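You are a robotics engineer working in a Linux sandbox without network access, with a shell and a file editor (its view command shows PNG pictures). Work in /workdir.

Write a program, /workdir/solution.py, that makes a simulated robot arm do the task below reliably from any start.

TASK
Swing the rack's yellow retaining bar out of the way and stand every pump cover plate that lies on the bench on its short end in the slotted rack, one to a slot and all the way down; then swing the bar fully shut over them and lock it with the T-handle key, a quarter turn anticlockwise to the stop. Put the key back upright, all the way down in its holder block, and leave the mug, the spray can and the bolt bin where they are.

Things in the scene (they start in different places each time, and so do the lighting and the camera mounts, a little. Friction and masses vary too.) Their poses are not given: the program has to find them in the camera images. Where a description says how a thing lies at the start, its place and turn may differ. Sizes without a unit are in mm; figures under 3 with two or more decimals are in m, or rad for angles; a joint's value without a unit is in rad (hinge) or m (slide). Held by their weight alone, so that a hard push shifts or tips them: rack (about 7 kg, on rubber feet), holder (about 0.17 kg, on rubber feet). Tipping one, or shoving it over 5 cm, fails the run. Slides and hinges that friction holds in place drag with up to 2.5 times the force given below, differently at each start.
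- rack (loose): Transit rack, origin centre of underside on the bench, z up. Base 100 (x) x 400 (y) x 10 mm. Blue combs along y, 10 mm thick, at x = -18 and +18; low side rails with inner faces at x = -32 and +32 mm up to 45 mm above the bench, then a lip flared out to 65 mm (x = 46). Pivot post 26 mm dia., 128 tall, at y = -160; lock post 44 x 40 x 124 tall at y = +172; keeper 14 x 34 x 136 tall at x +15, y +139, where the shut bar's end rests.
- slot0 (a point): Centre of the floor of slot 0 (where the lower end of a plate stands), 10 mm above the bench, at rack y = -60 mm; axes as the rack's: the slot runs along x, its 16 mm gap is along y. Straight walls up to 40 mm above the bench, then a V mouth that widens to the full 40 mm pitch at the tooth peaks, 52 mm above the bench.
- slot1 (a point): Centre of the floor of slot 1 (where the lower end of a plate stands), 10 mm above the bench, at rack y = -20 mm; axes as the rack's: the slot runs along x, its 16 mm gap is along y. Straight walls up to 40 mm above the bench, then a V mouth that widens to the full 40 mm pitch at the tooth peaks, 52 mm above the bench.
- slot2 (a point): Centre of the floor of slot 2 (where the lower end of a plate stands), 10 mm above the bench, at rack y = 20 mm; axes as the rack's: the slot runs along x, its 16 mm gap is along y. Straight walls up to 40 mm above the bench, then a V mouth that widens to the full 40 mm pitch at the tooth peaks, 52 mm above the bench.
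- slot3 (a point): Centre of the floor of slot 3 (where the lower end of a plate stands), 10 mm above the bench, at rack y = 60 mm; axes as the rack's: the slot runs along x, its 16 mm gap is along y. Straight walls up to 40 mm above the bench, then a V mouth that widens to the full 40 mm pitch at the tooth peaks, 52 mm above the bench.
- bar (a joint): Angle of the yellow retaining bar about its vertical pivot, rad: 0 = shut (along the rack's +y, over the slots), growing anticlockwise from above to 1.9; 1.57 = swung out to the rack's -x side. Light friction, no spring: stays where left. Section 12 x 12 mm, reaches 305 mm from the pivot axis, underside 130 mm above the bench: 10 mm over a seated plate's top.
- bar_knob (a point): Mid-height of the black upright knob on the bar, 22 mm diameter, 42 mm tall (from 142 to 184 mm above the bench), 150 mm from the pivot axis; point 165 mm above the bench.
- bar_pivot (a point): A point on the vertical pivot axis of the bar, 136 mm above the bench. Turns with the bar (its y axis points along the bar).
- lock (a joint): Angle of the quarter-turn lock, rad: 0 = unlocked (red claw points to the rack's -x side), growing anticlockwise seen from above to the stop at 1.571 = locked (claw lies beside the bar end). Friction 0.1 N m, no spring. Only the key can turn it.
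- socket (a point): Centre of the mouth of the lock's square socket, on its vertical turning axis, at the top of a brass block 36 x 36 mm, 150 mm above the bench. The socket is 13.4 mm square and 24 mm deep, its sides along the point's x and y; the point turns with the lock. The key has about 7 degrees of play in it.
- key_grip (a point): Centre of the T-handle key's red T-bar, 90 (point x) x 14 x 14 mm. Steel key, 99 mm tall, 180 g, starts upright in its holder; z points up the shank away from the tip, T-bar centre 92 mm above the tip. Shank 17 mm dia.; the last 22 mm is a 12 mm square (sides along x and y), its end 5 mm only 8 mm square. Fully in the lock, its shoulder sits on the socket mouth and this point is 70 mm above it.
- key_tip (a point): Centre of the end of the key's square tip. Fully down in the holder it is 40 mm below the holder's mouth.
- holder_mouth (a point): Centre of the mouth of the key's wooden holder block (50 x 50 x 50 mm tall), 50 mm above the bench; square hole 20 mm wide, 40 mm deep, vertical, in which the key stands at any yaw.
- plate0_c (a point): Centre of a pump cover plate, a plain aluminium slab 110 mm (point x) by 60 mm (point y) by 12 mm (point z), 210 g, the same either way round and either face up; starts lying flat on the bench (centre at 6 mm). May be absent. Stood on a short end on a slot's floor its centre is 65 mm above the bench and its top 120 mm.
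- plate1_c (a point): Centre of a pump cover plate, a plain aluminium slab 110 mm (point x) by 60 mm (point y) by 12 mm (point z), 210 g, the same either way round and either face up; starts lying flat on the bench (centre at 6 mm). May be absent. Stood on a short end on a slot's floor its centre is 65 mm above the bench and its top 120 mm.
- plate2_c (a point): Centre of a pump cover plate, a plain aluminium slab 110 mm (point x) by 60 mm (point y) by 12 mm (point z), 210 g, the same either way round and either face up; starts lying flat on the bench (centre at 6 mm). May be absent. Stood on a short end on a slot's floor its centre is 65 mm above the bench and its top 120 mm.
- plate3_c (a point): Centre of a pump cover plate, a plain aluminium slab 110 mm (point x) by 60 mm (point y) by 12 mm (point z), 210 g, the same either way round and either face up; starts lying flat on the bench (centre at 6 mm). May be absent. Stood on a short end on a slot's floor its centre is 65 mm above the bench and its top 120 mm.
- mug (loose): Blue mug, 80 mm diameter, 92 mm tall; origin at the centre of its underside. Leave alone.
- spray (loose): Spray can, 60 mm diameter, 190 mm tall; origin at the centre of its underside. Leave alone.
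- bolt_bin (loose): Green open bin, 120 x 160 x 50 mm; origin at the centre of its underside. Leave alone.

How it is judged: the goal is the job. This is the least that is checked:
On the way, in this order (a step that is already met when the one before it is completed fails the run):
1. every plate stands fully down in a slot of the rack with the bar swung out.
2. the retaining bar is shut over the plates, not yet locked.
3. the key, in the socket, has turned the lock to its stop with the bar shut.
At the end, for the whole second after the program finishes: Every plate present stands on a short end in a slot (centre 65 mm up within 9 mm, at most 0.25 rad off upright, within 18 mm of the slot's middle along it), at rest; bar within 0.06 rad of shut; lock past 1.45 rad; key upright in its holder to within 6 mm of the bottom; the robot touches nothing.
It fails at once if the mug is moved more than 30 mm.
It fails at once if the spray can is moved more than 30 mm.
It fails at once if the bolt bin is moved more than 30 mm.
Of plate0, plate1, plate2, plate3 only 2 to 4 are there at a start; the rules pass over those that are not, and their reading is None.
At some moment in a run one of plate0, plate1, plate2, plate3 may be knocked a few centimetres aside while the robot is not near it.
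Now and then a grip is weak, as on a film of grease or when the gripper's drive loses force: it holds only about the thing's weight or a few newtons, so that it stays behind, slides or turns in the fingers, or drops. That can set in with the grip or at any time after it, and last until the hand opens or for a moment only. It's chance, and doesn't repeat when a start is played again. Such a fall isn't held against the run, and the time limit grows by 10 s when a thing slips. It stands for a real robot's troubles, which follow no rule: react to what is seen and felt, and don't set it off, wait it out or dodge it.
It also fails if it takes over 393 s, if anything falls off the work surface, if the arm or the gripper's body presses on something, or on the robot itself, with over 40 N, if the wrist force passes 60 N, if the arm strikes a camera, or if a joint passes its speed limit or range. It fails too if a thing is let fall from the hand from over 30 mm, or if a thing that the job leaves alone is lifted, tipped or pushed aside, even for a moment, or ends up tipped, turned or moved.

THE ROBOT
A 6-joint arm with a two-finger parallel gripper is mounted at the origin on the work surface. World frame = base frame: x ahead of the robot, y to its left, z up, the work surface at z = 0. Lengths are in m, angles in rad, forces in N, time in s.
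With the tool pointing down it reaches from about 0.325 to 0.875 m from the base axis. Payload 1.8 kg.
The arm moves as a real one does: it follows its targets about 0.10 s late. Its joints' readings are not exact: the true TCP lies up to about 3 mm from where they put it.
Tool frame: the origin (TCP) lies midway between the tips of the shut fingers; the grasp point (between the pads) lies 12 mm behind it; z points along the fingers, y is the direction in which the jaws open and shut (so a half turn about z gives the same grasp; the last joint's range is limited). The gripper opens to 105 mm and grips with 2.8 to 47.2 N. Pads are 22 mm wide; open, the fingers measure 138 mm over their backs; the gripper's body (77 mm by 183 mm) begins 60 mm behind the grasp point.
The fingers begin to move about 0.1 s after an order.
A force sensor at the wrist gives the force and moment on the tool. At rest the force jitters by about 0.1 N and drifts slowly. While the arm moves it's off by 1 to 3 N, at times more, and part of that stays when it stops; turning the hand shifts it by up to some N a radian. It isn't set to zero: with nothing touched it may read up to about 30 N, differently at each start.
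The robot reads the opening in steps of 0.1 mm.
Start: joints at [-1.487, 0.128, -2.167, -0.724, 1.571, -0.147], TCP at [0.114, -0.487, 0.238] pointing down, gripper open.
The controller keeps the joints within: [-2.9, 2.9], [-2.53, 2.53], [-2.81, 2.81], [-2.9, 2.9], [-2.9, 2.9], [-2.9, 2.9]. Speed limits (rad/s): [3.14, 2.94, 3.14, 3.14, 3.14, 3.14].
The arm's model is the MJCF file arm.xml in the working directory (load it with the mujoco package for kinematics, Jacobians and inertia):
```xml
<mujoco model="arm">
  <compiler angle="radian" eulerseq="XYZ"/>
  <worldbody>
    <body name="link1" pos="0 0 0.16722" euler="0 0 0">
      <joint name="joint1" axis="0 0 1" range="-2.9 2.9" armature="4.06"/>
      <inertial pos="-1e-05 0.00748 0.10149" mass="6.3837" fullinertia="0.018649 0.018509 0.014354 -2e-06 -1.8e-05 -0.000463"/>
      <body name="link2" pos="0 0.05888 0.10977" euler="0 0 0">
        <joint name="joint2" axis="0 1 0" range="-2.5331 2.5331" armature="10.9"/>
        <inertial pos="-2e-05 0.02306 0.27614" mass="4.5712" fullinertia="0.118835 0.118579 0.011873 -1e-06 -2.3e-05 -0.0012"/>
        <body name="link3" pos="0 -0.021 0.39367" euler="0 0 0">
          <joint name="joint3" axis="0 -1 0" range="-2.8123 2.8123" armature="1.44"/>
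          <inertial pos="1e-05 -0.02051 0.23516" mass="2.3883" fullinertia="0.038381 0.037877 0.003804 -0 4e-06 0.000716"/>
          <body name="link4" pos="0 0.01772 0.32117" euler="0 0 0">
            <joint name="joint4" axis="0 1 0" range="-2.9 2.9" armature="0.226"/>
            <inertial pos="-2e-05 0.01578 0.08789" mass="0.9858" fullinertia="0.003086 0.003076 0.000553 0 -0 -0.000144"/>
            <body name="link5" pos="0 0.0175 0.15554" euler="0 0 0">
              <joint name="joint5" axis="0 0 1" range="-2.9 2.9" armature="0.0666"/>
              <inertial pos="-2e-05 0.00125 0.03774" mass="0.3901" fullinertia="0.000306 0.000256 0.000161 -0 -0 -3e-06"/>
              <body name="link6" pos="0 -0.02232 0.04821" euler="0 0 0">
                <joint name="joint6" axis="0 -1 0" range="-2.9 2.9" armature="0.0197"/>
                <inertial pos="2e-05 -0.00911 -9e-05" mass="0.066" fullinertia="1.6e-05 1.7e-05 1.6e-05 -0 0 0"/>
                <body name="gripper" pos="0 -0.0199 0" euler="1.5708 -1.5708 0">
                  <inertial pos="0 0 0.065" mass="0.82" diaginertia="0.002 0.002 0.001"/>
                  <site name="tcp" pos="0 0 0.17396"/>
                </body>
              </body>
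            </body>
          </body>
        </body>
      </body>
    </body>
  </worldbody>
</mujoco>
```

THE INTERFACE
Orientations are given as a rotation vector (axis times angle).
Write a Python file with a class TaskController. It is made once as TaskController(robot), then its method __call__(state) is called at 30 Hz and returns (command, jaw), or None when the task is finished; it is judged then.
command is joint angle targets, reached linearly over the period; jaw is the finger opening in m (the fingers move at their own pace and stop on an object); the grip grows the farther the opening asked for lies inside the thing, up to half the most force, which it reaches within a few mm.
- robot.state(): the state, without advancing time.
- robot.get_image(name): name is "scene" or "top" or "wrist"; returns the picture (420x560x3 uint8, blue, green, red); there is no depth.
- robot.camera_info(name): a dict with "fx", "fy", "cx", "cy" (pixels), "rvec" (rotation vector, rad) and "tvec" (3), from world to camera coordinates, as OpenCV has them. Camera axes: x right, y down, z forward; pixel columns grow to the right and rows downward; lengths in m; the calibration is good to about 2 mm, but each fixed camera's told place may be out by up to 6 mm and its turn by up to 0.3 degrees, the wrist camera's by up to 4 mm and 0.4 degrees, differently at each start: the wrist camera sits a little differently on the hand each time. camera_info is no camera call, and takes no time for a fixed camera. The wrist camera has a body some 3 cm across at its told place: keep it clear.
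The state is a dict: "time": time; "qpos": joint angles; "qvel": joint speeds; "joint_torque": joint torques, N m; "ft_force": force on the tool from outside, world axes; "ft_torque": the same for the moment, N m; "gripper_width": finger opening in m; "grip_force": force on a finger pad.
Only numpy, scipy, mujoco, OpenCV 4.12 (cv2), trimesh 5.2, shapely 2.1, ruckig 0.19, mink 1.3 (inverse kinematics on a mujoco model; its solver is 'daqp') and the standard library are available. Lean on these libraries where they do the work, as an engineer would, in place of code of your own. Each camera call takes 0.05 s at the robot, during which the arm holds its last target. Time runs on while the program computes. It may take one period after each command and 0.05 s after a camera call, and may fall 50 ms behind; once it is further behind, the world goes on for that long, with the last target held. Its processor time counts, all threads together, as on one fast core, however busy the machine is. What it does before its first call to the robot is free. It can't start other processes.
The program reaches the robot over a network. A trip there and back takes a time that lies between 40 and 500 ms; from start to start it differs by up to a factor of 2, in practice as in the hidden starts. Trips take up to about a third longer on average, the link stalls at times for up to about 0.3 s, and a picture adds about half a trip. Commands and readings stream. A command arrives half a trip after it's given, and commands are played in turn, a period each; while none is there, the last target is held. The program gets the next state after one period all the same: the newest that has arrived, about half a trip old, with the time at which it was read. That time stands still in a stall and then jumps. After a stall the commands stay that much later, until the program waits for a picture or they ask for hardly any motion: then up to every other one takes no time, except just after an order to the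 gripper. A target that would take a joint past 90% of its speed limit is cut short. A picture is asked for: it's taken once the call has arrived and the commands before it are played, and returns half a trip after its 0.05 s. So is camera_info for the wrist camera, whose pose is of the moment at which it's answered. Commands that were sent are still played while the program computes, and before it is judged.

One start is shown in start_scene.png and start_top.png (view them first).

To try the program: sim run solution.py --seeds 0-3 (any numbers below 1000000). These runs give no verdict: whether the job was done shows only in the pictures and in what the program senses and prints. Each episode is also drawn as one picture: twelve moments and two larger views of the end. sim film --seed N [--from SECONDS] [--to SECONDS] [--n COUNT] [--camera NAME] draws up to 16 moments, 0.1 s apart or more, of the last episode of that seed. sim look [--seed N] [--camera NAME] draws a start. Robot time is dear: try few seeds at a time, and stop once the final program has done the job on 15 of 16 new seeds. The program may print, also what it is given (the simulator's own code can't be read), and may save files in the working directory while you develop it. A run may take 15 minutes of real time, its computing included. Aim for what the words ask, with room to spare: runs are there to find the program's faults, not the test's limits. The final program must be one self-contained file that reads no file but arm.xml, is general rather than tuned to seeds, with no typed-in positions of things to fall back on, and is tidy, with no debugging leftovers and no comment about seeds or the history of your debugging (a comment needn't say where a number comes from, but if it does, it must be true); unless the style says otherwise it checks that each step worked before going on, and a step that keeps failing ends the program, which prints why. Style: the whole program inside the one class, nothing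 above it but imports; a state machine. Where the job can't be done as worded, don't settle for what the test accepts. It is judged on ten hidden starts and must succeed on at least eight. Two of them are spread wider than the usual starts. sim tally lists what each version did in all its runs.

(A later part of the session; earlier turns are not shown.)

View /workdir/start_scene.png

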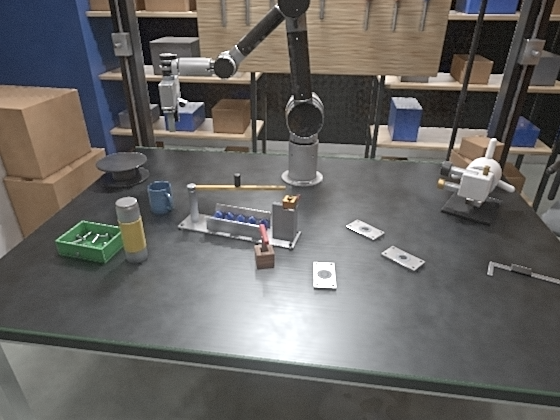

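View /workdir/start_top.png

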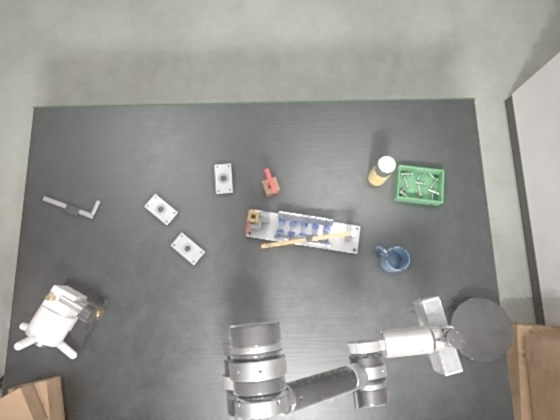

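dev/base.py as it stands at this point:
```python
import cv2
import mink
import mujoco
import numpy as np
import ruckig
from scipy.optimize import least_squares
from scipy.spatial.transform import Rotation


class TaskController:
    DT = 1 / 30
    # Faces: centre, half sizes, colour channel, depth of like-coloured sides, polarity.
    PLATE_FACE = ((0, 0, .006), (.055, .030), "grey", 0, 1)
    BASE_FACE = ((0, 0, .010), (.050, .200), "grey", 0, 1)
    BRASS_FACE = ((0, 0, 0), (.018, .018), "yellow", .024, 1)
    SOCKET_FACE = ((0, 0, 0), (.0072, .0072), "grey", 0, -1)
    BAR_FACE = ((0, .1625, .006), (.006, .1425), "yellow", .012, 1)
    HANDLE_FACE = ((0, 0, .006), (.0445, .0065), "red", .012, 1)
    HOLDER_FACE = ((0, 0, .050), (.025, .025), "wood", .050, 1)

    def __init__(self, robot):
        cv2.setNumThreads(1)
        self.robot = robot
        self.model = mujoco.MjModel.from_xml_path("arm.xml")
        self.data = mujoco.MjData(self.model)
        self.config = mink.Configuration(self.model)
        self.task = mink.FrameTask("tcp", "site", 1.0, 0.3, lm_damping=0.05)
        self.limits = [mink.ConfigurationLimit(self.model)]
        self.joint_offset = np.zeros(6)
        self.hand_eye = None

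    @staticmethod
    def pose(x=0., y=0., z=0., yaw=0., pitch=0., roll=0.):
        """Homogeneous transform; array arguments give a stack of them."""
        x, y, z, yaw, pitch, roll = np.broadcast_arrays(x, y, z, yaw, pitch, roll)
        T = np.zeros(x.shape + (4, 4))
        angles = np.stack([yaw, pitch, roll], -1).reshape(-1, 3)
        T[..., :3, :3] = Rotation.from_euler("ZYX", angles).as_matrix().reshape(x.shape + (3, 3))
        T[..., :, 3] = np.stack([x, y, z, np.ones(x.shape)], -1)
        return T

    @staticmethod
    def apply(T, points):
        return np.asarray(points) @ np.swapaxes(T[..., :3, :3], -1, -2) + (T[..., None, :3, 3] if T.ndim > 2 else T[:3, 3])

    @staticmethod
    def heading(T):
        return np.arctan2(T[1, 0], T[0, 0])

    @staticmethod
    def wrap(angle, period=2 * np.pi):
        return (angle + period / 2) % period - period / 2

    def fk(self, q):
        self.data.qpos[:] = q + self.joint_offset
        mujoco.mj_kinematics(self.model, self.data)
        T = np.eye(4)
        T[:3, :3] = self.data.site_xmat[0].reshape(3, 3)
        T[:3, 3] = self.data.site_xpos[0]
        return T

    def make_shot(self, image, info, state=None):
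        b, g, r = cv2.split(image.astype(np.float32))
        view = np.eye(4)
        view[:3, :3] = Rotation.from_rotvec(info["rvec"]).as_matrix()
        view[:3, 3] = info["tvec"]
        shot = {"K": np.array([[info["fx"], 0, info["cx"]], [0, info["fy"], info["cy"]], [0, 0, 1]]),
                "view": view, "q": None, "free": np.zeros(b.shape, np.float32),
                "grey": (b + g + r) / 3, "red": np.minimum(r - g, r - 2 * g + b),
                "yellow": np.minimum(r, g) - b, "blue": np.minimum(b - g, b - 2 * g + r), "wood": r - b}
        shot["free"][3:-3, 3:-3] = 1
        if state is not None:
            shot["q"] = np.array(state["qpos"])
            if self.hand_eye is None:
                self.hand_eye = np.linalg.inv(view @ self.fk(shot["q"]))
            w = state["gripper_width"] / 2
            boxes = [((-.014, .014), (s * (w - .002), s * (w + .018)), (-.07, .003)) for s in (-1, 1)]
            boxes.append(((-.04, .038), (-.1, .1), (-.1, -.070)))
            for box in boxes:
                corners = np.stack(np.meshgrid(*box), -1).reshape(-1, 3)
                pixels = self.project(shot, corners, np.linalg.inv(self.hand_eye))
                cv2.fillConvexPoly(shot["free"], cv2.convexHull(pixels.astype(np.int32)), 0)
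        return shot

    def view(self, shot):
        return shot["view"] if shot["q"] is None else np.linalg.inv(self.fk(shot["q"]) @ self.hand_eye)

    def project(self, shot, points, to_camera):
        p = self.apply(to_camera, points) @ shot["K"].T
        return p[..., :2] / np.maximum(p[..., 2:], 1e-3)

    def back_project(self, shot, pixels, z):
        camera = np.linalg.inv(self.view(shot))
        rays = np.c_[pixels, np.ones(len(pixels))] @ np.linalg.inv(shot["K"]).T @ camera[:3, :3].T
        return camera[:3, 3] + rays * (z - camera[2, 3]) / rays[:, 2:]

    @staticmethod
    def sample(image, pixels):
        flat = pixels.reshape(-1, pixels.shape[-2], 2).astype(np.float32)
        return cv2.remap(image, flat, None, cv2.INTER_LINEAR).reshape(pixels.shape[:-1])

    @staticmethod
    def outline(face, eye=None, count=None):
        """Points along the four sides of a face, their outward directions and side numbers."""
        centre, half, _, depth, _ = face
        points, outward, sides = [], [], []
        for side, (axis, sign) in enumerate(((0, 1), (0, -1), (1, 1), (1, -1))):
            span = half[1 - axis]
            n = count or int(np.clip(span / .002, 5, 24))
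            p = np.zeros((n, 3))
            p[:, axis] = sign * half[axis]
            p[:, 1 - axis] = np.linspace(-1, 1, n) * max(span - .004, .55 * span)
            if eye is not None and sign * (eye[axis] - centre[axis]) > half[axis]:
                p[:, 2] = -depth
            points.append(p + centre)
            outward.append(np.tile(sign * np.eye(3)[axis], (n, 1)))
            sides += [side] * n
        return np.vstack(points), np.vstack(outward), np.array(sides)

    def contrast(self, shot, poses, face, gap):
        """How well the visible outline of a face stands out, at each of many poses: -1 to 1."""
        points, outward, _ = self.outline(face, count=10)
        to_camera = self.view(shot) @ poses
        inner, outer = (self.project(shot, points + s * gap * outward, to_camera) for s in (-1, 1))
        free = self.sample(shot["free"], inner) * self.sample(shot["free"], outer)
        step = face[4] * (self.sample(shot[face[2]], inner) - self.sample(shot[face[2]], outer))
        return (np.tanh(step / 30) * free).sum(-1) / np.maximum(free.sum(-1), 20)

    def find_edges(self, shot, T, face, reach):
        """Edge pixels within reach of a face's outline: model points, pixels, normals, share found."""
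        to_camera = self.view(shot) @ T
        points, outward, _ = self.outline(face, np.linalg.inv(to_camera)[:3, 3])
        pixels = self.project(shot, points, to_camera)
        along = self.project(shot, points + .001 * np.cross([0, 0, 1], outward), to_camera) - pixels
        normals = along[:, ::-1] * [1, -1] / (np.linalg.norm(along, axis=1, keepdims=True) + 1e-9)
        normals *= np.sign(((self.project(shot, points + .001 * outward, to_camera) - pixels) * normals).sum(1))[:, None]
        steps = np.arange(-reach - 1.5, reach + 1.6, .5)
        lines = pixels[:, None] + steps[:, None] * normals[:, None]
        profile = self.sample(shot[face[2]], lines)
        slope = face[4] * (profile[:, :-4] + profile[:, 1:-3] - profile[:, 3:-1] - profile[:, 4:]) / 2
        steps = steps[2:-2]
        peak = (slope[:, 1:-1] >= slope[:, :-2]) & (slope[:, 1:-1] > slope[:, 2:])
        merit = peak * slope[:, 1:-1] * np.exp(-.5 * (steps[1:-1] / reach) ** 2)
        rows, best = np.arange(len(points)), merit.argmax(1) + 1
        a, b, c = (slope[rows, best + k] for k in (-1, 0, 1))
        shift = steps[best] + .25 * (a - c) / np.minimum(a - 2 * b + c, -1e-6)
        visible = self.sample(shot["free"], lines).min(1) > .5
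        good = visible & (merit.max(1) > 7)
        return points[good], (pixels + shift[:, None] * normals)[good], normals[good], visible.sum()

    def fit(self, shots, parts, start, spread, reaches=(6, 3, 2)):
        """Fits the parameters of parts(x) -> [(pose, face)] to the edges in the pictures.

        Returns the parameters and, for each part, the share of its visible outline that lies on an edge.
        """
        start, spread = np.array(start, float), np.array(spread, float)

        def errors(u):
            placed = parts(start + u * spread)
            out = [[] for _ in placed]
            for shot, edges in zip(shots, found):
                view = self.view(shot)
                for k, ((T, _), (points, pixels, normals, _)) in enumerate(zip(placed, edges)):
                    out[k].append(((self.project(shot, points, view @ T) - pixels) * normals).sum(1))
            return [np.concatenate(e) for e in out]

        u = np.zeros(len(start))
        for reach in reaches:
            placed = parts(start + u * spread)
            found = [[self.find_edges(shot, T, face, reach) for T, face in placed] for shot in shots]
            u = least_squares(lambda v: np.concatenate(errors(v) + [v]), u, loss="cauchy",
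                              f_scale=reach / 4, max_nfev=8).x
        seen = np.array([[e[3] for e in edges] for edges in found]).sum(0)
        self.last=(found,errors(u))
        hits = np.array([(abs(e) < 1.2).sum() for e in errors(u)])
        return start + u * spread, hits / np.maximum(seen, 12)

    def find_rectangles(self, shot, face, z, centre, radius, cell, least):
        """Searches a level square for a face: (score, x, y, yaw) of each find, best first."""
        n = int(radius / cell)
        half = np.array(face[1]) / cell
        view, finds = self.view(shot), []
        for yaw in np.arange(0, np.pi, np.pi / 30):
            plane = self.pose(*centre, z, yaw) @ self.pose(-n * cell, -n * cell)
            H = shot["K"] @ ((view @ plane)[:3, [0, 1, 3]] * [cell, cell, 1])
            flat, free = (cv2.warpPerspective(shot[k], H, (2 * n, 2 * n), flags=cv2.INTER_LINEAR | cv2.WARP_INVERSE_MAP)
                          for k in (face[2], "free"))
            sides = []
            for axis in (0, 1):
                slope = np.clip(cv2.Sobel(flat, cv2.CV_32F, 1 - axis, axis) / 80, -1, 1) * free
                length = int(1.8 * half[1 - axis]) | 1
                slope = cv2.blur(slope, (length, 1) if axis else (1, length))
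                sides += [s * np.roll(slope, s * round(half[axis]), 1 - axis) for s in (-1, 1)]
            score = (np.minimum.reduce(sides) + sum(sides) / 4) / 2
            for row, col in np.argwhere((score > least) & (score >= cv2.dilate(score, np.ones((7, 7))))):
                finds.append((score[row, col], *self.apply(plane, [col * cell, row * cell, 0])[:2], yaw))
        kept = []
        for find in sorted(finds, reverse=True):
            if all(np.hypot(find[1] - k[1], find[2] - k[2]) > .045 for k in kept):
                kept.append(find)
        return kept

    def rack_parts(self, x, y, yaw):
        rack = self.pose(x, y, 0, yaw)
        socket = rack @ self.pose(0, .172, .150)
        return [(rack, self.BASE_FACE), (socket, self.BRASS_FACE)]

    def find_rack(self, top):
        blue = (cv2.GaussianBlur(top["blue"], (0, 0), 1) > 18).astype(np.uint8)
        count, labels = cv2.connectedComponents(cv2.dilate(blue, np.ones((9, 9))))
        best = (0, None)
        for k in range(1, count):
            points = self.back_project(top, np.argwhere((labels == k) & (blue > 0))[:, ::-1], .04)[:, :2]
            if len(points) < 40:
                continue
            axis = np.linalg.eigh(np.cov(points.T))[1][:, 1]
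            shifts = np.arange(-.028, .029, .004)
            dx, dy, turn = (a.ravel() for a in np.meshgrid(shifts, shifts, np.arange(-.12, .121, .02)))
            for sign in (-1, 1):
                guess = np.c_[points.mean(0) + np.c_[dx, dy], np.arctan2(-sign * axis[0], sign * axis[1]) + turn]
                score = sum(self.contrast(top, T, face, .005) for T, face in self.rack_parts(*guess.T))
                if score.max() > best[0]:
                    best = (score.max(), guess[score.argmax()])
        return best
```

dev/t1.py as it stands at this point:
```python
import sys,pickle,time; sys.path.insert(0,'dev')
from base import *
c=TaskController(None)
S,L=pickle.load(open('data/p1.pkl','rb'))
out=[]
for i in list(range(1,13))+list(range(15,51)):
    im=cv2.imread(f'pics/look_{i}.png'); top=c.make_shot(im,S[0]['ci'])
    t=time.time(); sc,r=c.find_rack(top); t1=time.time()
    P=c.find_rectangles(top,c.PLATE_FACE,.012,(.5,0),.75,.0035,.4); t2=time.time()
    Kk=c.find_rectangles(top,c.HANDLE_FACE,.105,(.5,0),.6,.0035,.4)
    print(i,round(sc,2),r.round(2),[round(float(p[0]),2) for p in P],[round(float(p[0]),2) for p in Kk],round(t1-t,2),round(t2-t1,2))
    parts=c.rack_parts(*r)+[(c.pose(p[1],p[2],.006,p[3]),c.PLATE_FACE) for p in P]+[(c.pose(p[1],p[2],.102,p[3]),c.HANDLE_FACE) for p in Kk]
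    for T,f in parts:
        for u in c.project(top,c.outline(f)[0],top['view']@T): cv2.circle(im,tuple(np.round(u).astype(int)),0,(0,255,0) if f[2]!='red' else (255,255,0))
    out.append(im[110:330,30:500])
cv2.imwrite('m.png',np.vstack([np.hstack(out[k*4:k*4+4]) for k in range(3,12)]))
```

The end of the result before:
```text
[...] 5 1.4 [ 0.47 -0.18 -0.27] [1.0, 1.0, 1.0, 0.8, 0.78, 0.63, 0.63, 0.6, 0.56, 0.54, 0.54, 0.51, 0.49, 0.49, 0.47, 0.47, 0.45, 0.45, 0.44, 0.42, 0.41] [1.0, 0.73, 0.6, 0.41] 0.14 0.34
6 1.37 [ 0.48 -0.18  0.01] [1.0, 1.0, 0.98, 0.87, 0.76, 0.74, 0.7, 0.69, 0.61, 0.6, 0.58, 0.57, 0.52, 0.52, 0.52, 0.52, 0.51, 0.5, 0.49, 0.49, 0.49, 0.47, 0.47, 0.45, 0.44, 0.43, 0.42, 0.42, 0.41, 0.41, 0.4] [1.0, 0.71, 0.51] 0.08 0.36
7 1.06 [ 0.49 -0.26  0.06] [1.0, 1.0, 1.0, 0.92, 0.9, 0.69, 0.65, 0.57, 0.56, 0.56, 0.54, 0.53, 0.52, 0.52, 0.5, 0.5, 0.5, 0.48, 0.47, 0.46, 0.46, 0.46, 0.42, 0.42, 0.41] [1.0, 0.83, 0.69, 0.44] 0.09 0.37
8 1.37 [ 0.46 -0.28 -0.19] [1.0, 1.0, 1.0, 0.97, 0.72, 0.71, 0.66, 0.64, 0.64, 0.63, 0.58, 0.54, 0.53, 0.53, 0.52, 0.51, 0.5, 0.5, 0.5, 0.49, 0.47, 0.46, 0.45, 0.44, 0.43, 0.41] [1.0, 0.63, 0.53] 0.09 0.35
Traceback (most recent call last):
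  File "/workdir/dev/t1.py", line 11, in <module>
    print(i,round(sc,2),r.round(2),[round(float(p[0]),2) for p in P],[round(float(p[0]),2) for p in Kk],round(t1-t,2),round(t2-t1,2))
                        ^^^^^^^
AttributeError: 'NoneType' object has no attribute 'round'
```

```bash
cd /workdir; python - <<'E'
s=open('dev/base.py').read()
i=s.index('    def find_rack')
s=s[:i]+'''    def find_rack(self, top):
        """The brass block that has the rack's base under it: (score, (x, y, yaw))."""
        best = (0, None)
        shifts = np.arange(-.006, .007, .003)
        dx, dy, yaw = (a.ravel() for a in np.meshgrid(shifts, shifts, np.arange(-np.pi, np.pi, .015)))
        for _, x, y, _ in self.find_rectangles(top, self.BRASS_FACE, .150, (.5, 0), .5, .003, .5)[:6]:
            guess = np.c_[x + dx + .172 * np.sin(yaw), y + dy - .172 * np.cos(yaw), yaw]
            score = sum(self.contrast(top, T, face, .005) for T, face in self.rack_parts(*guess.T))
            if score.max() > best[0]:
                best = (score.max(), guess[score.argmax()])
        return best

    def plate_likeness(self, shot, T):
        """Share of the rim of a plate at T that is colourless and brighter than its surroundings."""
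        points, outward, _ = self.outline(self.PLATE_FACE)
        to_camera = self.view(shot) @ T
        rim = np.stack([self.project(shot, points + d * outward, to_camera) for d in (-.005, -.010, .004, .007)])
        grey = self.sample(shot["grey"], rim)
        tint = np.maximum(abs(self.sample(shot["wood"], rim[:2])), abs(self.sample(shot["blue"], rim[:2]))).max(0)
        level = np.median(grey[:2])
        good = (grey[:2].max(0) > grey[2:].min(0) + 8) & (abs(grey[:2].max(0) - level) < .15 * level) & (tint < 25)
        free = self.sample(shot["free"], rim).min(0) > .5
        return (good & free).sum() / max(free.sum(), 40)
'''
open('dev/base.py','w').write(s)
s=open('dev/t1.py').read()
s=s.replace("    Kk=","""    Q=[]
    for p in P:
        if p[0]<.6: continue
        x,sh=c.fit([top],lambda x:[(c.pose(x[0],x[1],.006,x[2]),c.PLATE_FACE)],p[1:],[.01,.01,.1],(2,))
        lk=c.plate_likeness(top,c.pose(x[0],x[1],.006,x[2]))
        if lk>.55: Q.append((lk,*x,p[0],sh[0]))
    P=Q
    Kk=""").replace("[round(float(p[0]),2) for p in P]","[(round(float(p[0]),2),round(float(p[4]),2),round(float(p[5]),2)) for p in P]").replace(".0035,.4)\n    print",".0035,.75)\n    print")
open('dev/t1.py','w').write(s)
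E
OMP_NUM_THREADS=1 python dev/t1.py
```

View /workdir/m.png

```text
1 1.4 [ 0.55 -0.23 -0.2 ] [(0.99, 1.0, 1.0), (0.99, 1.0, 1.0), (0.97, 1.0, 1.0), (0.97, 1.0, 1.0), (0.79, 0.69, 0.63), (0.77, 0.68, 0.77)] [1.0] 0.45 0.23
2 1.38 [ 0.61 -0.15  0.19] [(0.95, 1.0, 1.0), (1.0, 1.0, 1.0), (1.0, 1.0, 1.0), (0.79, 0.97, 0.96), (0.58, 0.64, 0.64)] [1.0] 0.71 0.24
3 1.38 [ 0.5  -0.25 -0.11] [(0.91, 1.0, 1.0), (1.0, 1.0, 1.0), (1.0, 1.0, 1.0), (1.0, 1.0, 1.0), (0.74, 0.9, 0.83), (0.74, 0.65, 0.74)] [1.0] 0.5 0.35
4 1.36 [ 0.44 -0.28 -0.01] [(1.0, 1.0, 1.0), (1.0, 1.0, 1.0), (0.97, 1.0, 1.0), (1.0, 0.99, 1.0), (0.94, 0.67, 0.87), (0.69, 0.61, 0.65)] [0.99] 0.26 0.3
5 1.4 [ 0.47 -0.18 -0.28] [(1.0, 1.0, 1.0), (1.0, 1.0, 1.0), (1.0, 1.0, 1.0), (0.78, 0.8, 0.85), (0.62, 0.63, 0.41)] [1.0] 0.78 0.25
6 1.47 [ 0.49 -0.18 -0.01] [(0.96, 1.0, 1.0), (0.96, 1.0, 1.0), (0.91, 0.98, 0.83), (0.72, 0.7, 0.46), (0.59, 0.69, 0.82)] [1.0] 0.88 0.33
7 1.39 [ 0.47 -0.27 -0.08] [(0.99, 1.0, 1.0), (0.99, 1.0, 1.0), (1.0, 1.0, 1.0), (0.99, 0.9, 0.97), (0.73, 0.69, 0.78), (0.72, 0.65, 0.55)] [1.0, 0.83] 0.58 0.36
8 1.52 [ 0.45 -0.28 -0.23] [(1.0, 1.0, 1.0), (1.0, 1.0, 1.0), (0.99, 1.0, 1.0), (0.76, 0.97, 1.0), (0.67, 0.66, 0.47), (0.9, 0.64, 0.9), (0.82, 0.64, 0.78)] [1.0] 0.55 0.39
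9 1.37 [ 0.57 -0.18  0.05] [(0.95, 1.0, 1.0), (0.96, 1.0, 1.0), (0.97, 1.0, 1.0), (0.81, 0.71, 0.81), (0.58, 0.65, 0.54)] [1.0, 0.79] 0.39 0.21
10 1.43 [ 0.44 -0.27  0.13] [(1.0, 1.0, 1.0), (1.0, 1.0, 1.0), (0.99, 0.93, 0.85), (0.78, 0.76, 0.54), (0.72, 0.72, 0.81), (0.76, 0.63, 0.83), (0.78, 0.6, 0.41)] [1.0, 0.75, 0.75] 0.36 0.29
11 1.23 [ 0.56 -0.12 -0.19] [(0.99, 1.0, 1.0), (0.96, 1.0, 1.0), (1.0, 1.0, 1.0), (0.92, 1.0, 1.0), (0.68, 0.91, 0.74), (0.6, 0.62, 0.68), (0.55, 0.62, 0.44)] [1.0] 0.57 0.29
12 1.48 [ 0.46 -0.2  -0.26] [(0.96, 1.0, 1.0), (1.0, 1.0, 1.0), (1.0, 1.0, 1.0), (1.0, 1.0, 1.0), (0.99, 0.96, 0.92), (0.85, 0.83, 0.76)] [1.0, 0.85, 0.8, 0.76] 0.62 0.25
15 1.49 [ 0.55 -0.16 -0.1 ] [(1.0, 1.0, 1.0), (1.0, 1.0, 1.0), (0.58, 0.81, 0.79), (0.81, 0.79, 0.63), (0.85, 0.64, 0.73), (0.67, 0.62, 0.59), (0.77, 0.6, 0.51), (0.72, 0.6, 0.62)] [1.0, 0.87] 0.55 0.21
16 1.43 [ 0.57 -0.23 -0.11] [(1.0, 1.0, 1.0), (1.0, 1.0, 0.69), (0.63, 0.91, 0.9), (0.79, 0.63, 0.79), (0.6, 0.61, 0.76)] [1.0] 0.56 0.23
17 1.53 [ 0.56 -0.2   0.11] [(0.97, 1.0, 1.0), (1.0, 1.0, 1.0), (1.0, 1.0, 1.0), (1.0, 1.0, 1.0)] [1.0, 0.86, 0.76] 0.45 0.22
18 1.25 [ 0.66 -0.19 -0.23] [(0.99, 1.0, 1.0), (1.0, 1.0, 1.0), (0.82, 0.74, 0.83), (0.83, 0.62, 0.67)] [0.97] 0.23 0.22
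19 1.45 [ 0.43 -0.28 -0.16] [(1.0, 1.0, 1.0), (1.0, 1.0, 1.0), (1.0, 1.0, 1.0), (0.99, 1.0, 1.0), (0.68, 0.75, 0.77), (0.65, 0.72, 0.64), (0.63, 0.66, 0.65)] [1.0] 0.35 0.25
20 1.46 [ 0.48 -0.22 -0.1 ] [(0.97, 1.0, 1.0), (0.99, 1.0, 1.0), (1.0, 1.0, 1.0), (1.0, 1.0, 1.0), (0.99, 0.99, 0.9), (0.69, 0.66, 0.79), (0.76, 0.63, 0.77), (0.6, 0.62, 0.62)] [1.0, 0.78] 0.44 0.22
21 1.32 [ 0.48 -0.08 -0.22] [(1.0, 1.0, 1.0), (1.0, 1.0, 1.0), (1.0, 1.0, 1.0), (0.87, 0.79, 0.83), (0.74, 0.74, 0.77), (0.82, 0.69, 0.72), (0.77, 0.61, 0.59)] [1.0, 0.83] 0.57 0.31
22 1.38 [ 0.44 -0.24 -0.17] [(1.0, 1.0, 1.0), (1.0, 1.0, 1.0), (1.0, 1.0, 1.0), (0.56, 0.8, 0.73), (0.72, 0.78, 0.71), (0.59, 0.68, 0.77), (0.56, 0.67, 0.72), (0.65, 0.67, 0.82)] [1.0] 0.3 0.29
23 1.37 [ 0.54 -0.26 -0.02] [(0.99, 1.0, 1.0), (0.95, 1.0, 1.0), (0.79, 0.82, 0.85)] [1.0] 0.84 0.37
24 1.39 [ 0.56 -0.19 -0.05] [(1.0, 1.0, 1.0), (0.99, 1.0, 1.0), (0.73, 0.95, 0.96), (0.88, 0.77, 0.87)] [] 0.55 0.26
25 1.5 [ 0.46 -0.2  -0.01] [(1.0, 1.0, 0.91), (1.0, 1.0, 0.97), (1.0, 0.99, 0.78), (0.71, 0.94, 0.87), (0.83, 0.71, 0.78), (0.81, 0.63, 0.79), (0.62, 0.62, 0.74)] [1.0, 0.76] 0.81 0.27
26 1.28 [ 0.67 -0.19 -0.2 ] [(0.99, 1.0, 1.0), (1.0, 1.0, 1.0), (1.0, 1.0, 1.0), (1.0, 1.0, 1.0), (0.58, 0.83, 0.76), (0.72, 0.83, 0.92), (0.62, 0.77, 0.71), (0.69, 0.73, 0.73)] [1.0, 0.86] 0.28 0.29
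27 1.43 [ 0.51 -0.26 -0.04] [(1.0, 1.0, 1.0), (1.0, 1.0, 0.71), (1.0, 1.0, 0.96), (0.59, 0.67, 0.71), (0.65, 0.61, 0.82)] [1.0] 0.87 0.34
28 1.39 [ 0.48 -0.3  -0.04] [(1.0, 1.0, 1.0), (1.0, 1.0, 1.0), (1.0, 1.0, 1.0), (1.0, 1.0, 1.0), (0.79, 0.75, 0.83)] [1.0] 0.22 0.28
29 1.34 [ 0.47 -0.19  0.07] [(1.0, 1.0, 1.0), (1.0, 1.0, 1.0), (0.86, 0.77, 0.86), (0.81, 0.74, 0.78)] [1.0, 0.77, 0.76] 0.83 0.35
30 1.43 [ 0.46 -0.18 -0.11] [(1.0, 1.0, 1.0), (1.0, 1.0, 1.0), (1.0, 1.0, 1.0), (0.99, 1.0, 1.0), (0.58, 0.93, 0.91), (0.58, 0.77, 0.79), (0.62, 0.61, 0.78)] [1.0] 0.74 0.32
31 1.21 [ 0.5  -0.09 -0.28] [(1.0, 1.0, 1.0), (0.99, 1.0, 1.0), (1.0, 1.0, 1.0), (0.99, 1.0, 1.0)] [1.0] 0.28 0.33
32 1.19 [ 0.6  -0.08 -0.08] [(1.0, 1.0, 0.96), (1.0, 1.0, 1.0), (0.64, 0.78, 0.9), (0.79, 0.77, 0.81)] [1.0] 0.64 0.25
33 1.46 [ 0.44 -0.18  0.02] [(1.0, 1.0, 1.0), (1.0, 1.0, 1.0), (1.0, 0.97, 0.94), (0.65, 0.69, 0.79), (0.65, 0.68, 0.62), (0.79, 0.64, 0.79)] [1.0] 0.38 0.29
34 1.52 [ 0.59 -0.19  0.05] [(0.99, 1.0, 1.0), (0.96, 1.0, 1.0), (0.97, 1.0, 1.0), (1.0, 1.0, 1.0), (0.73, 0.93, 0.88), (0.86, 0.81, 0.85)] [0.99, 0.87] 0.89 0.37
35 1.26 [ 0.5  -0.09 -0.07] [(1.0, 1.0, 1.0), (1.0, 1.0, 0.91), (0.72, 0.98, 0.87), (0.55, 0.69, 0.72), (0.62, 0.67, 0.51)] [1.0] 0.57 0.36
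36 1.34 [ 0.53 -0.16 -0.14] [(0.96, 1.0, 1.0), (0.97, 1.0, 1.0), (0.96, 1.0, 1.0), (0.71, 0.94, 0.97), (0.56, 0.78, 0.82), (0.73, 0.69, 0.76)] [0.98] 0.87 0.38
37 1.31 [ 0.47 -0.12  0.08] [(1.0, 1.0, 1.0), (1.0, 1.0, 1.0), (0.55, 0.75, 0.71), (0.6, 0.66, 0.88)] [1.0] 0.57 0.37
38 1.4 [ 0.58 -0.19  0.14] [(1.0, 1.0, 1.0), (1.0, 1.0, 1.0), (0.86, 0.79, 0.86), (0.88, 0.78, 0.76), (0.74, 0.66, 0.53)] [0.91] 0.5 0.36
39 1.35 [ 0.51 -0.23 -0.08] [(0.99, 1.0, 1.0), (0.97, 1.0, 1.0), (0.77, 0.96, 0.78), (0.68, 0.78, 0.68), (0.63, 0.72, 0.69), (0.64, 0.6, 0.51)] [0.98] 0.7 0.36
40 1.39 [ 0.56 -0.19  0.07] [(1.0, 1.0, 1.0), (1.0, 1.0, 1.0), (0.85, 0.98, 0.86), (0.76, 0.71, 0.81)] [1.0] 0.94 0.3
41 1.42 [ 0.45 -0.26  0.02] [(0.97, 1.0, 1.0), (0.99, 1.0, 1.0), (0.82, 0.73, 0.92)] [0.97] 0.67 0.35
42 1.28 [ 0.64 -0.18 -0.02] [(1.0, 1.0, 1.0), (1.0, 1.0, 1.0), (1.0, 1.0, 1.0), (0.55, 0.78, 0.76)] [1.0] 0.44 0.26
43 1.21 [ 0.51 -0.08 -0.22] [(1.0, 1.0, 1.0), (1.0, 1.0, 1.0), (0.63, 0.95, 0.92), (0.63, 0.69, 0.77), (0.78, 0.66, 0.83)] [1.0] 0.5 0.24
44 1.41 [ 0.51 -0.18  0.1 ] [(1.0, 1.0, 0.86), (1.0, 1.0, 1.0), (0.76, 1.0, 0.99), (0.68, 0.73, 0.67), (0.9, 0.69, 0.71), (0.86, 0.68, 0.71)] [1.0] 0.57 0.24
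45 1.37 [ 0.58 -0.24  0.16] [(1.0, 1.0, 1.0), (1.0, 1.0, 1.0), (1.0, 1.0, 1.0), (0.99, 1.0, 1.0), (0.72, 0.83, 0.95), (0.55, 0.81, 0.72)] [1.0] 0.24 0.23
46 1.41 [ 0.51 -0.2   0.1 ] [(0.96, 1.0, 1.0), (0.96, 1.0, 1.0), (0.95, 1.0, 1.0), (0.71, 0.89, 0.94), (0.76, 0.65, 0.77)] [1.0] 0.58 0.22
47 1.38 [ 0.53 -0.25  0.22] [(1.0, 1.0, 1.0), (1.0, 1.0, 1.0), (1.0, 1.0, 1.0), (1.0, 1.0, 1.0), (0.58, 0.92, 0.91), (0.55, 0.69, 0.78)] [1.0] 0.56 0.24
48 1.46 [ 0.56 -0.18  0.07] [(0.99, 1.0, 1.0), (1.0, 1.0, 1.0), (0.78, 0.91, 0.92), (0.74, 0.76, 0.77), (0.68, 0.73, 0.78), (0.62, 0.62, 0.44), (0.64, 0.61, 0.79)] [1.0] 0.25 0.23
49 1.49 [ 0.54 -0.23  0.04] [(0.99, 1.0, 1.0), (0.99, 1.0, 1.0), (0.96, 1.0, 1.0), (1.0, 1.0, 1.0), (0.73, 0.81, 0.97), (0.68, 0.67, 0.78)] [1.0] 0.57 0.22
50 1.18 [ 0.66 -0.18 -0.14] [(1.0, 1.0, 0.94), (0.99, 1.0, 0.99), (0.99, 1.0, 1.0), (1.0, 0.99, 0.62), (0.82, 0.81, 0.79), (0.81, 0.62, 0.77)] [0.98] 0.24 0.24
```

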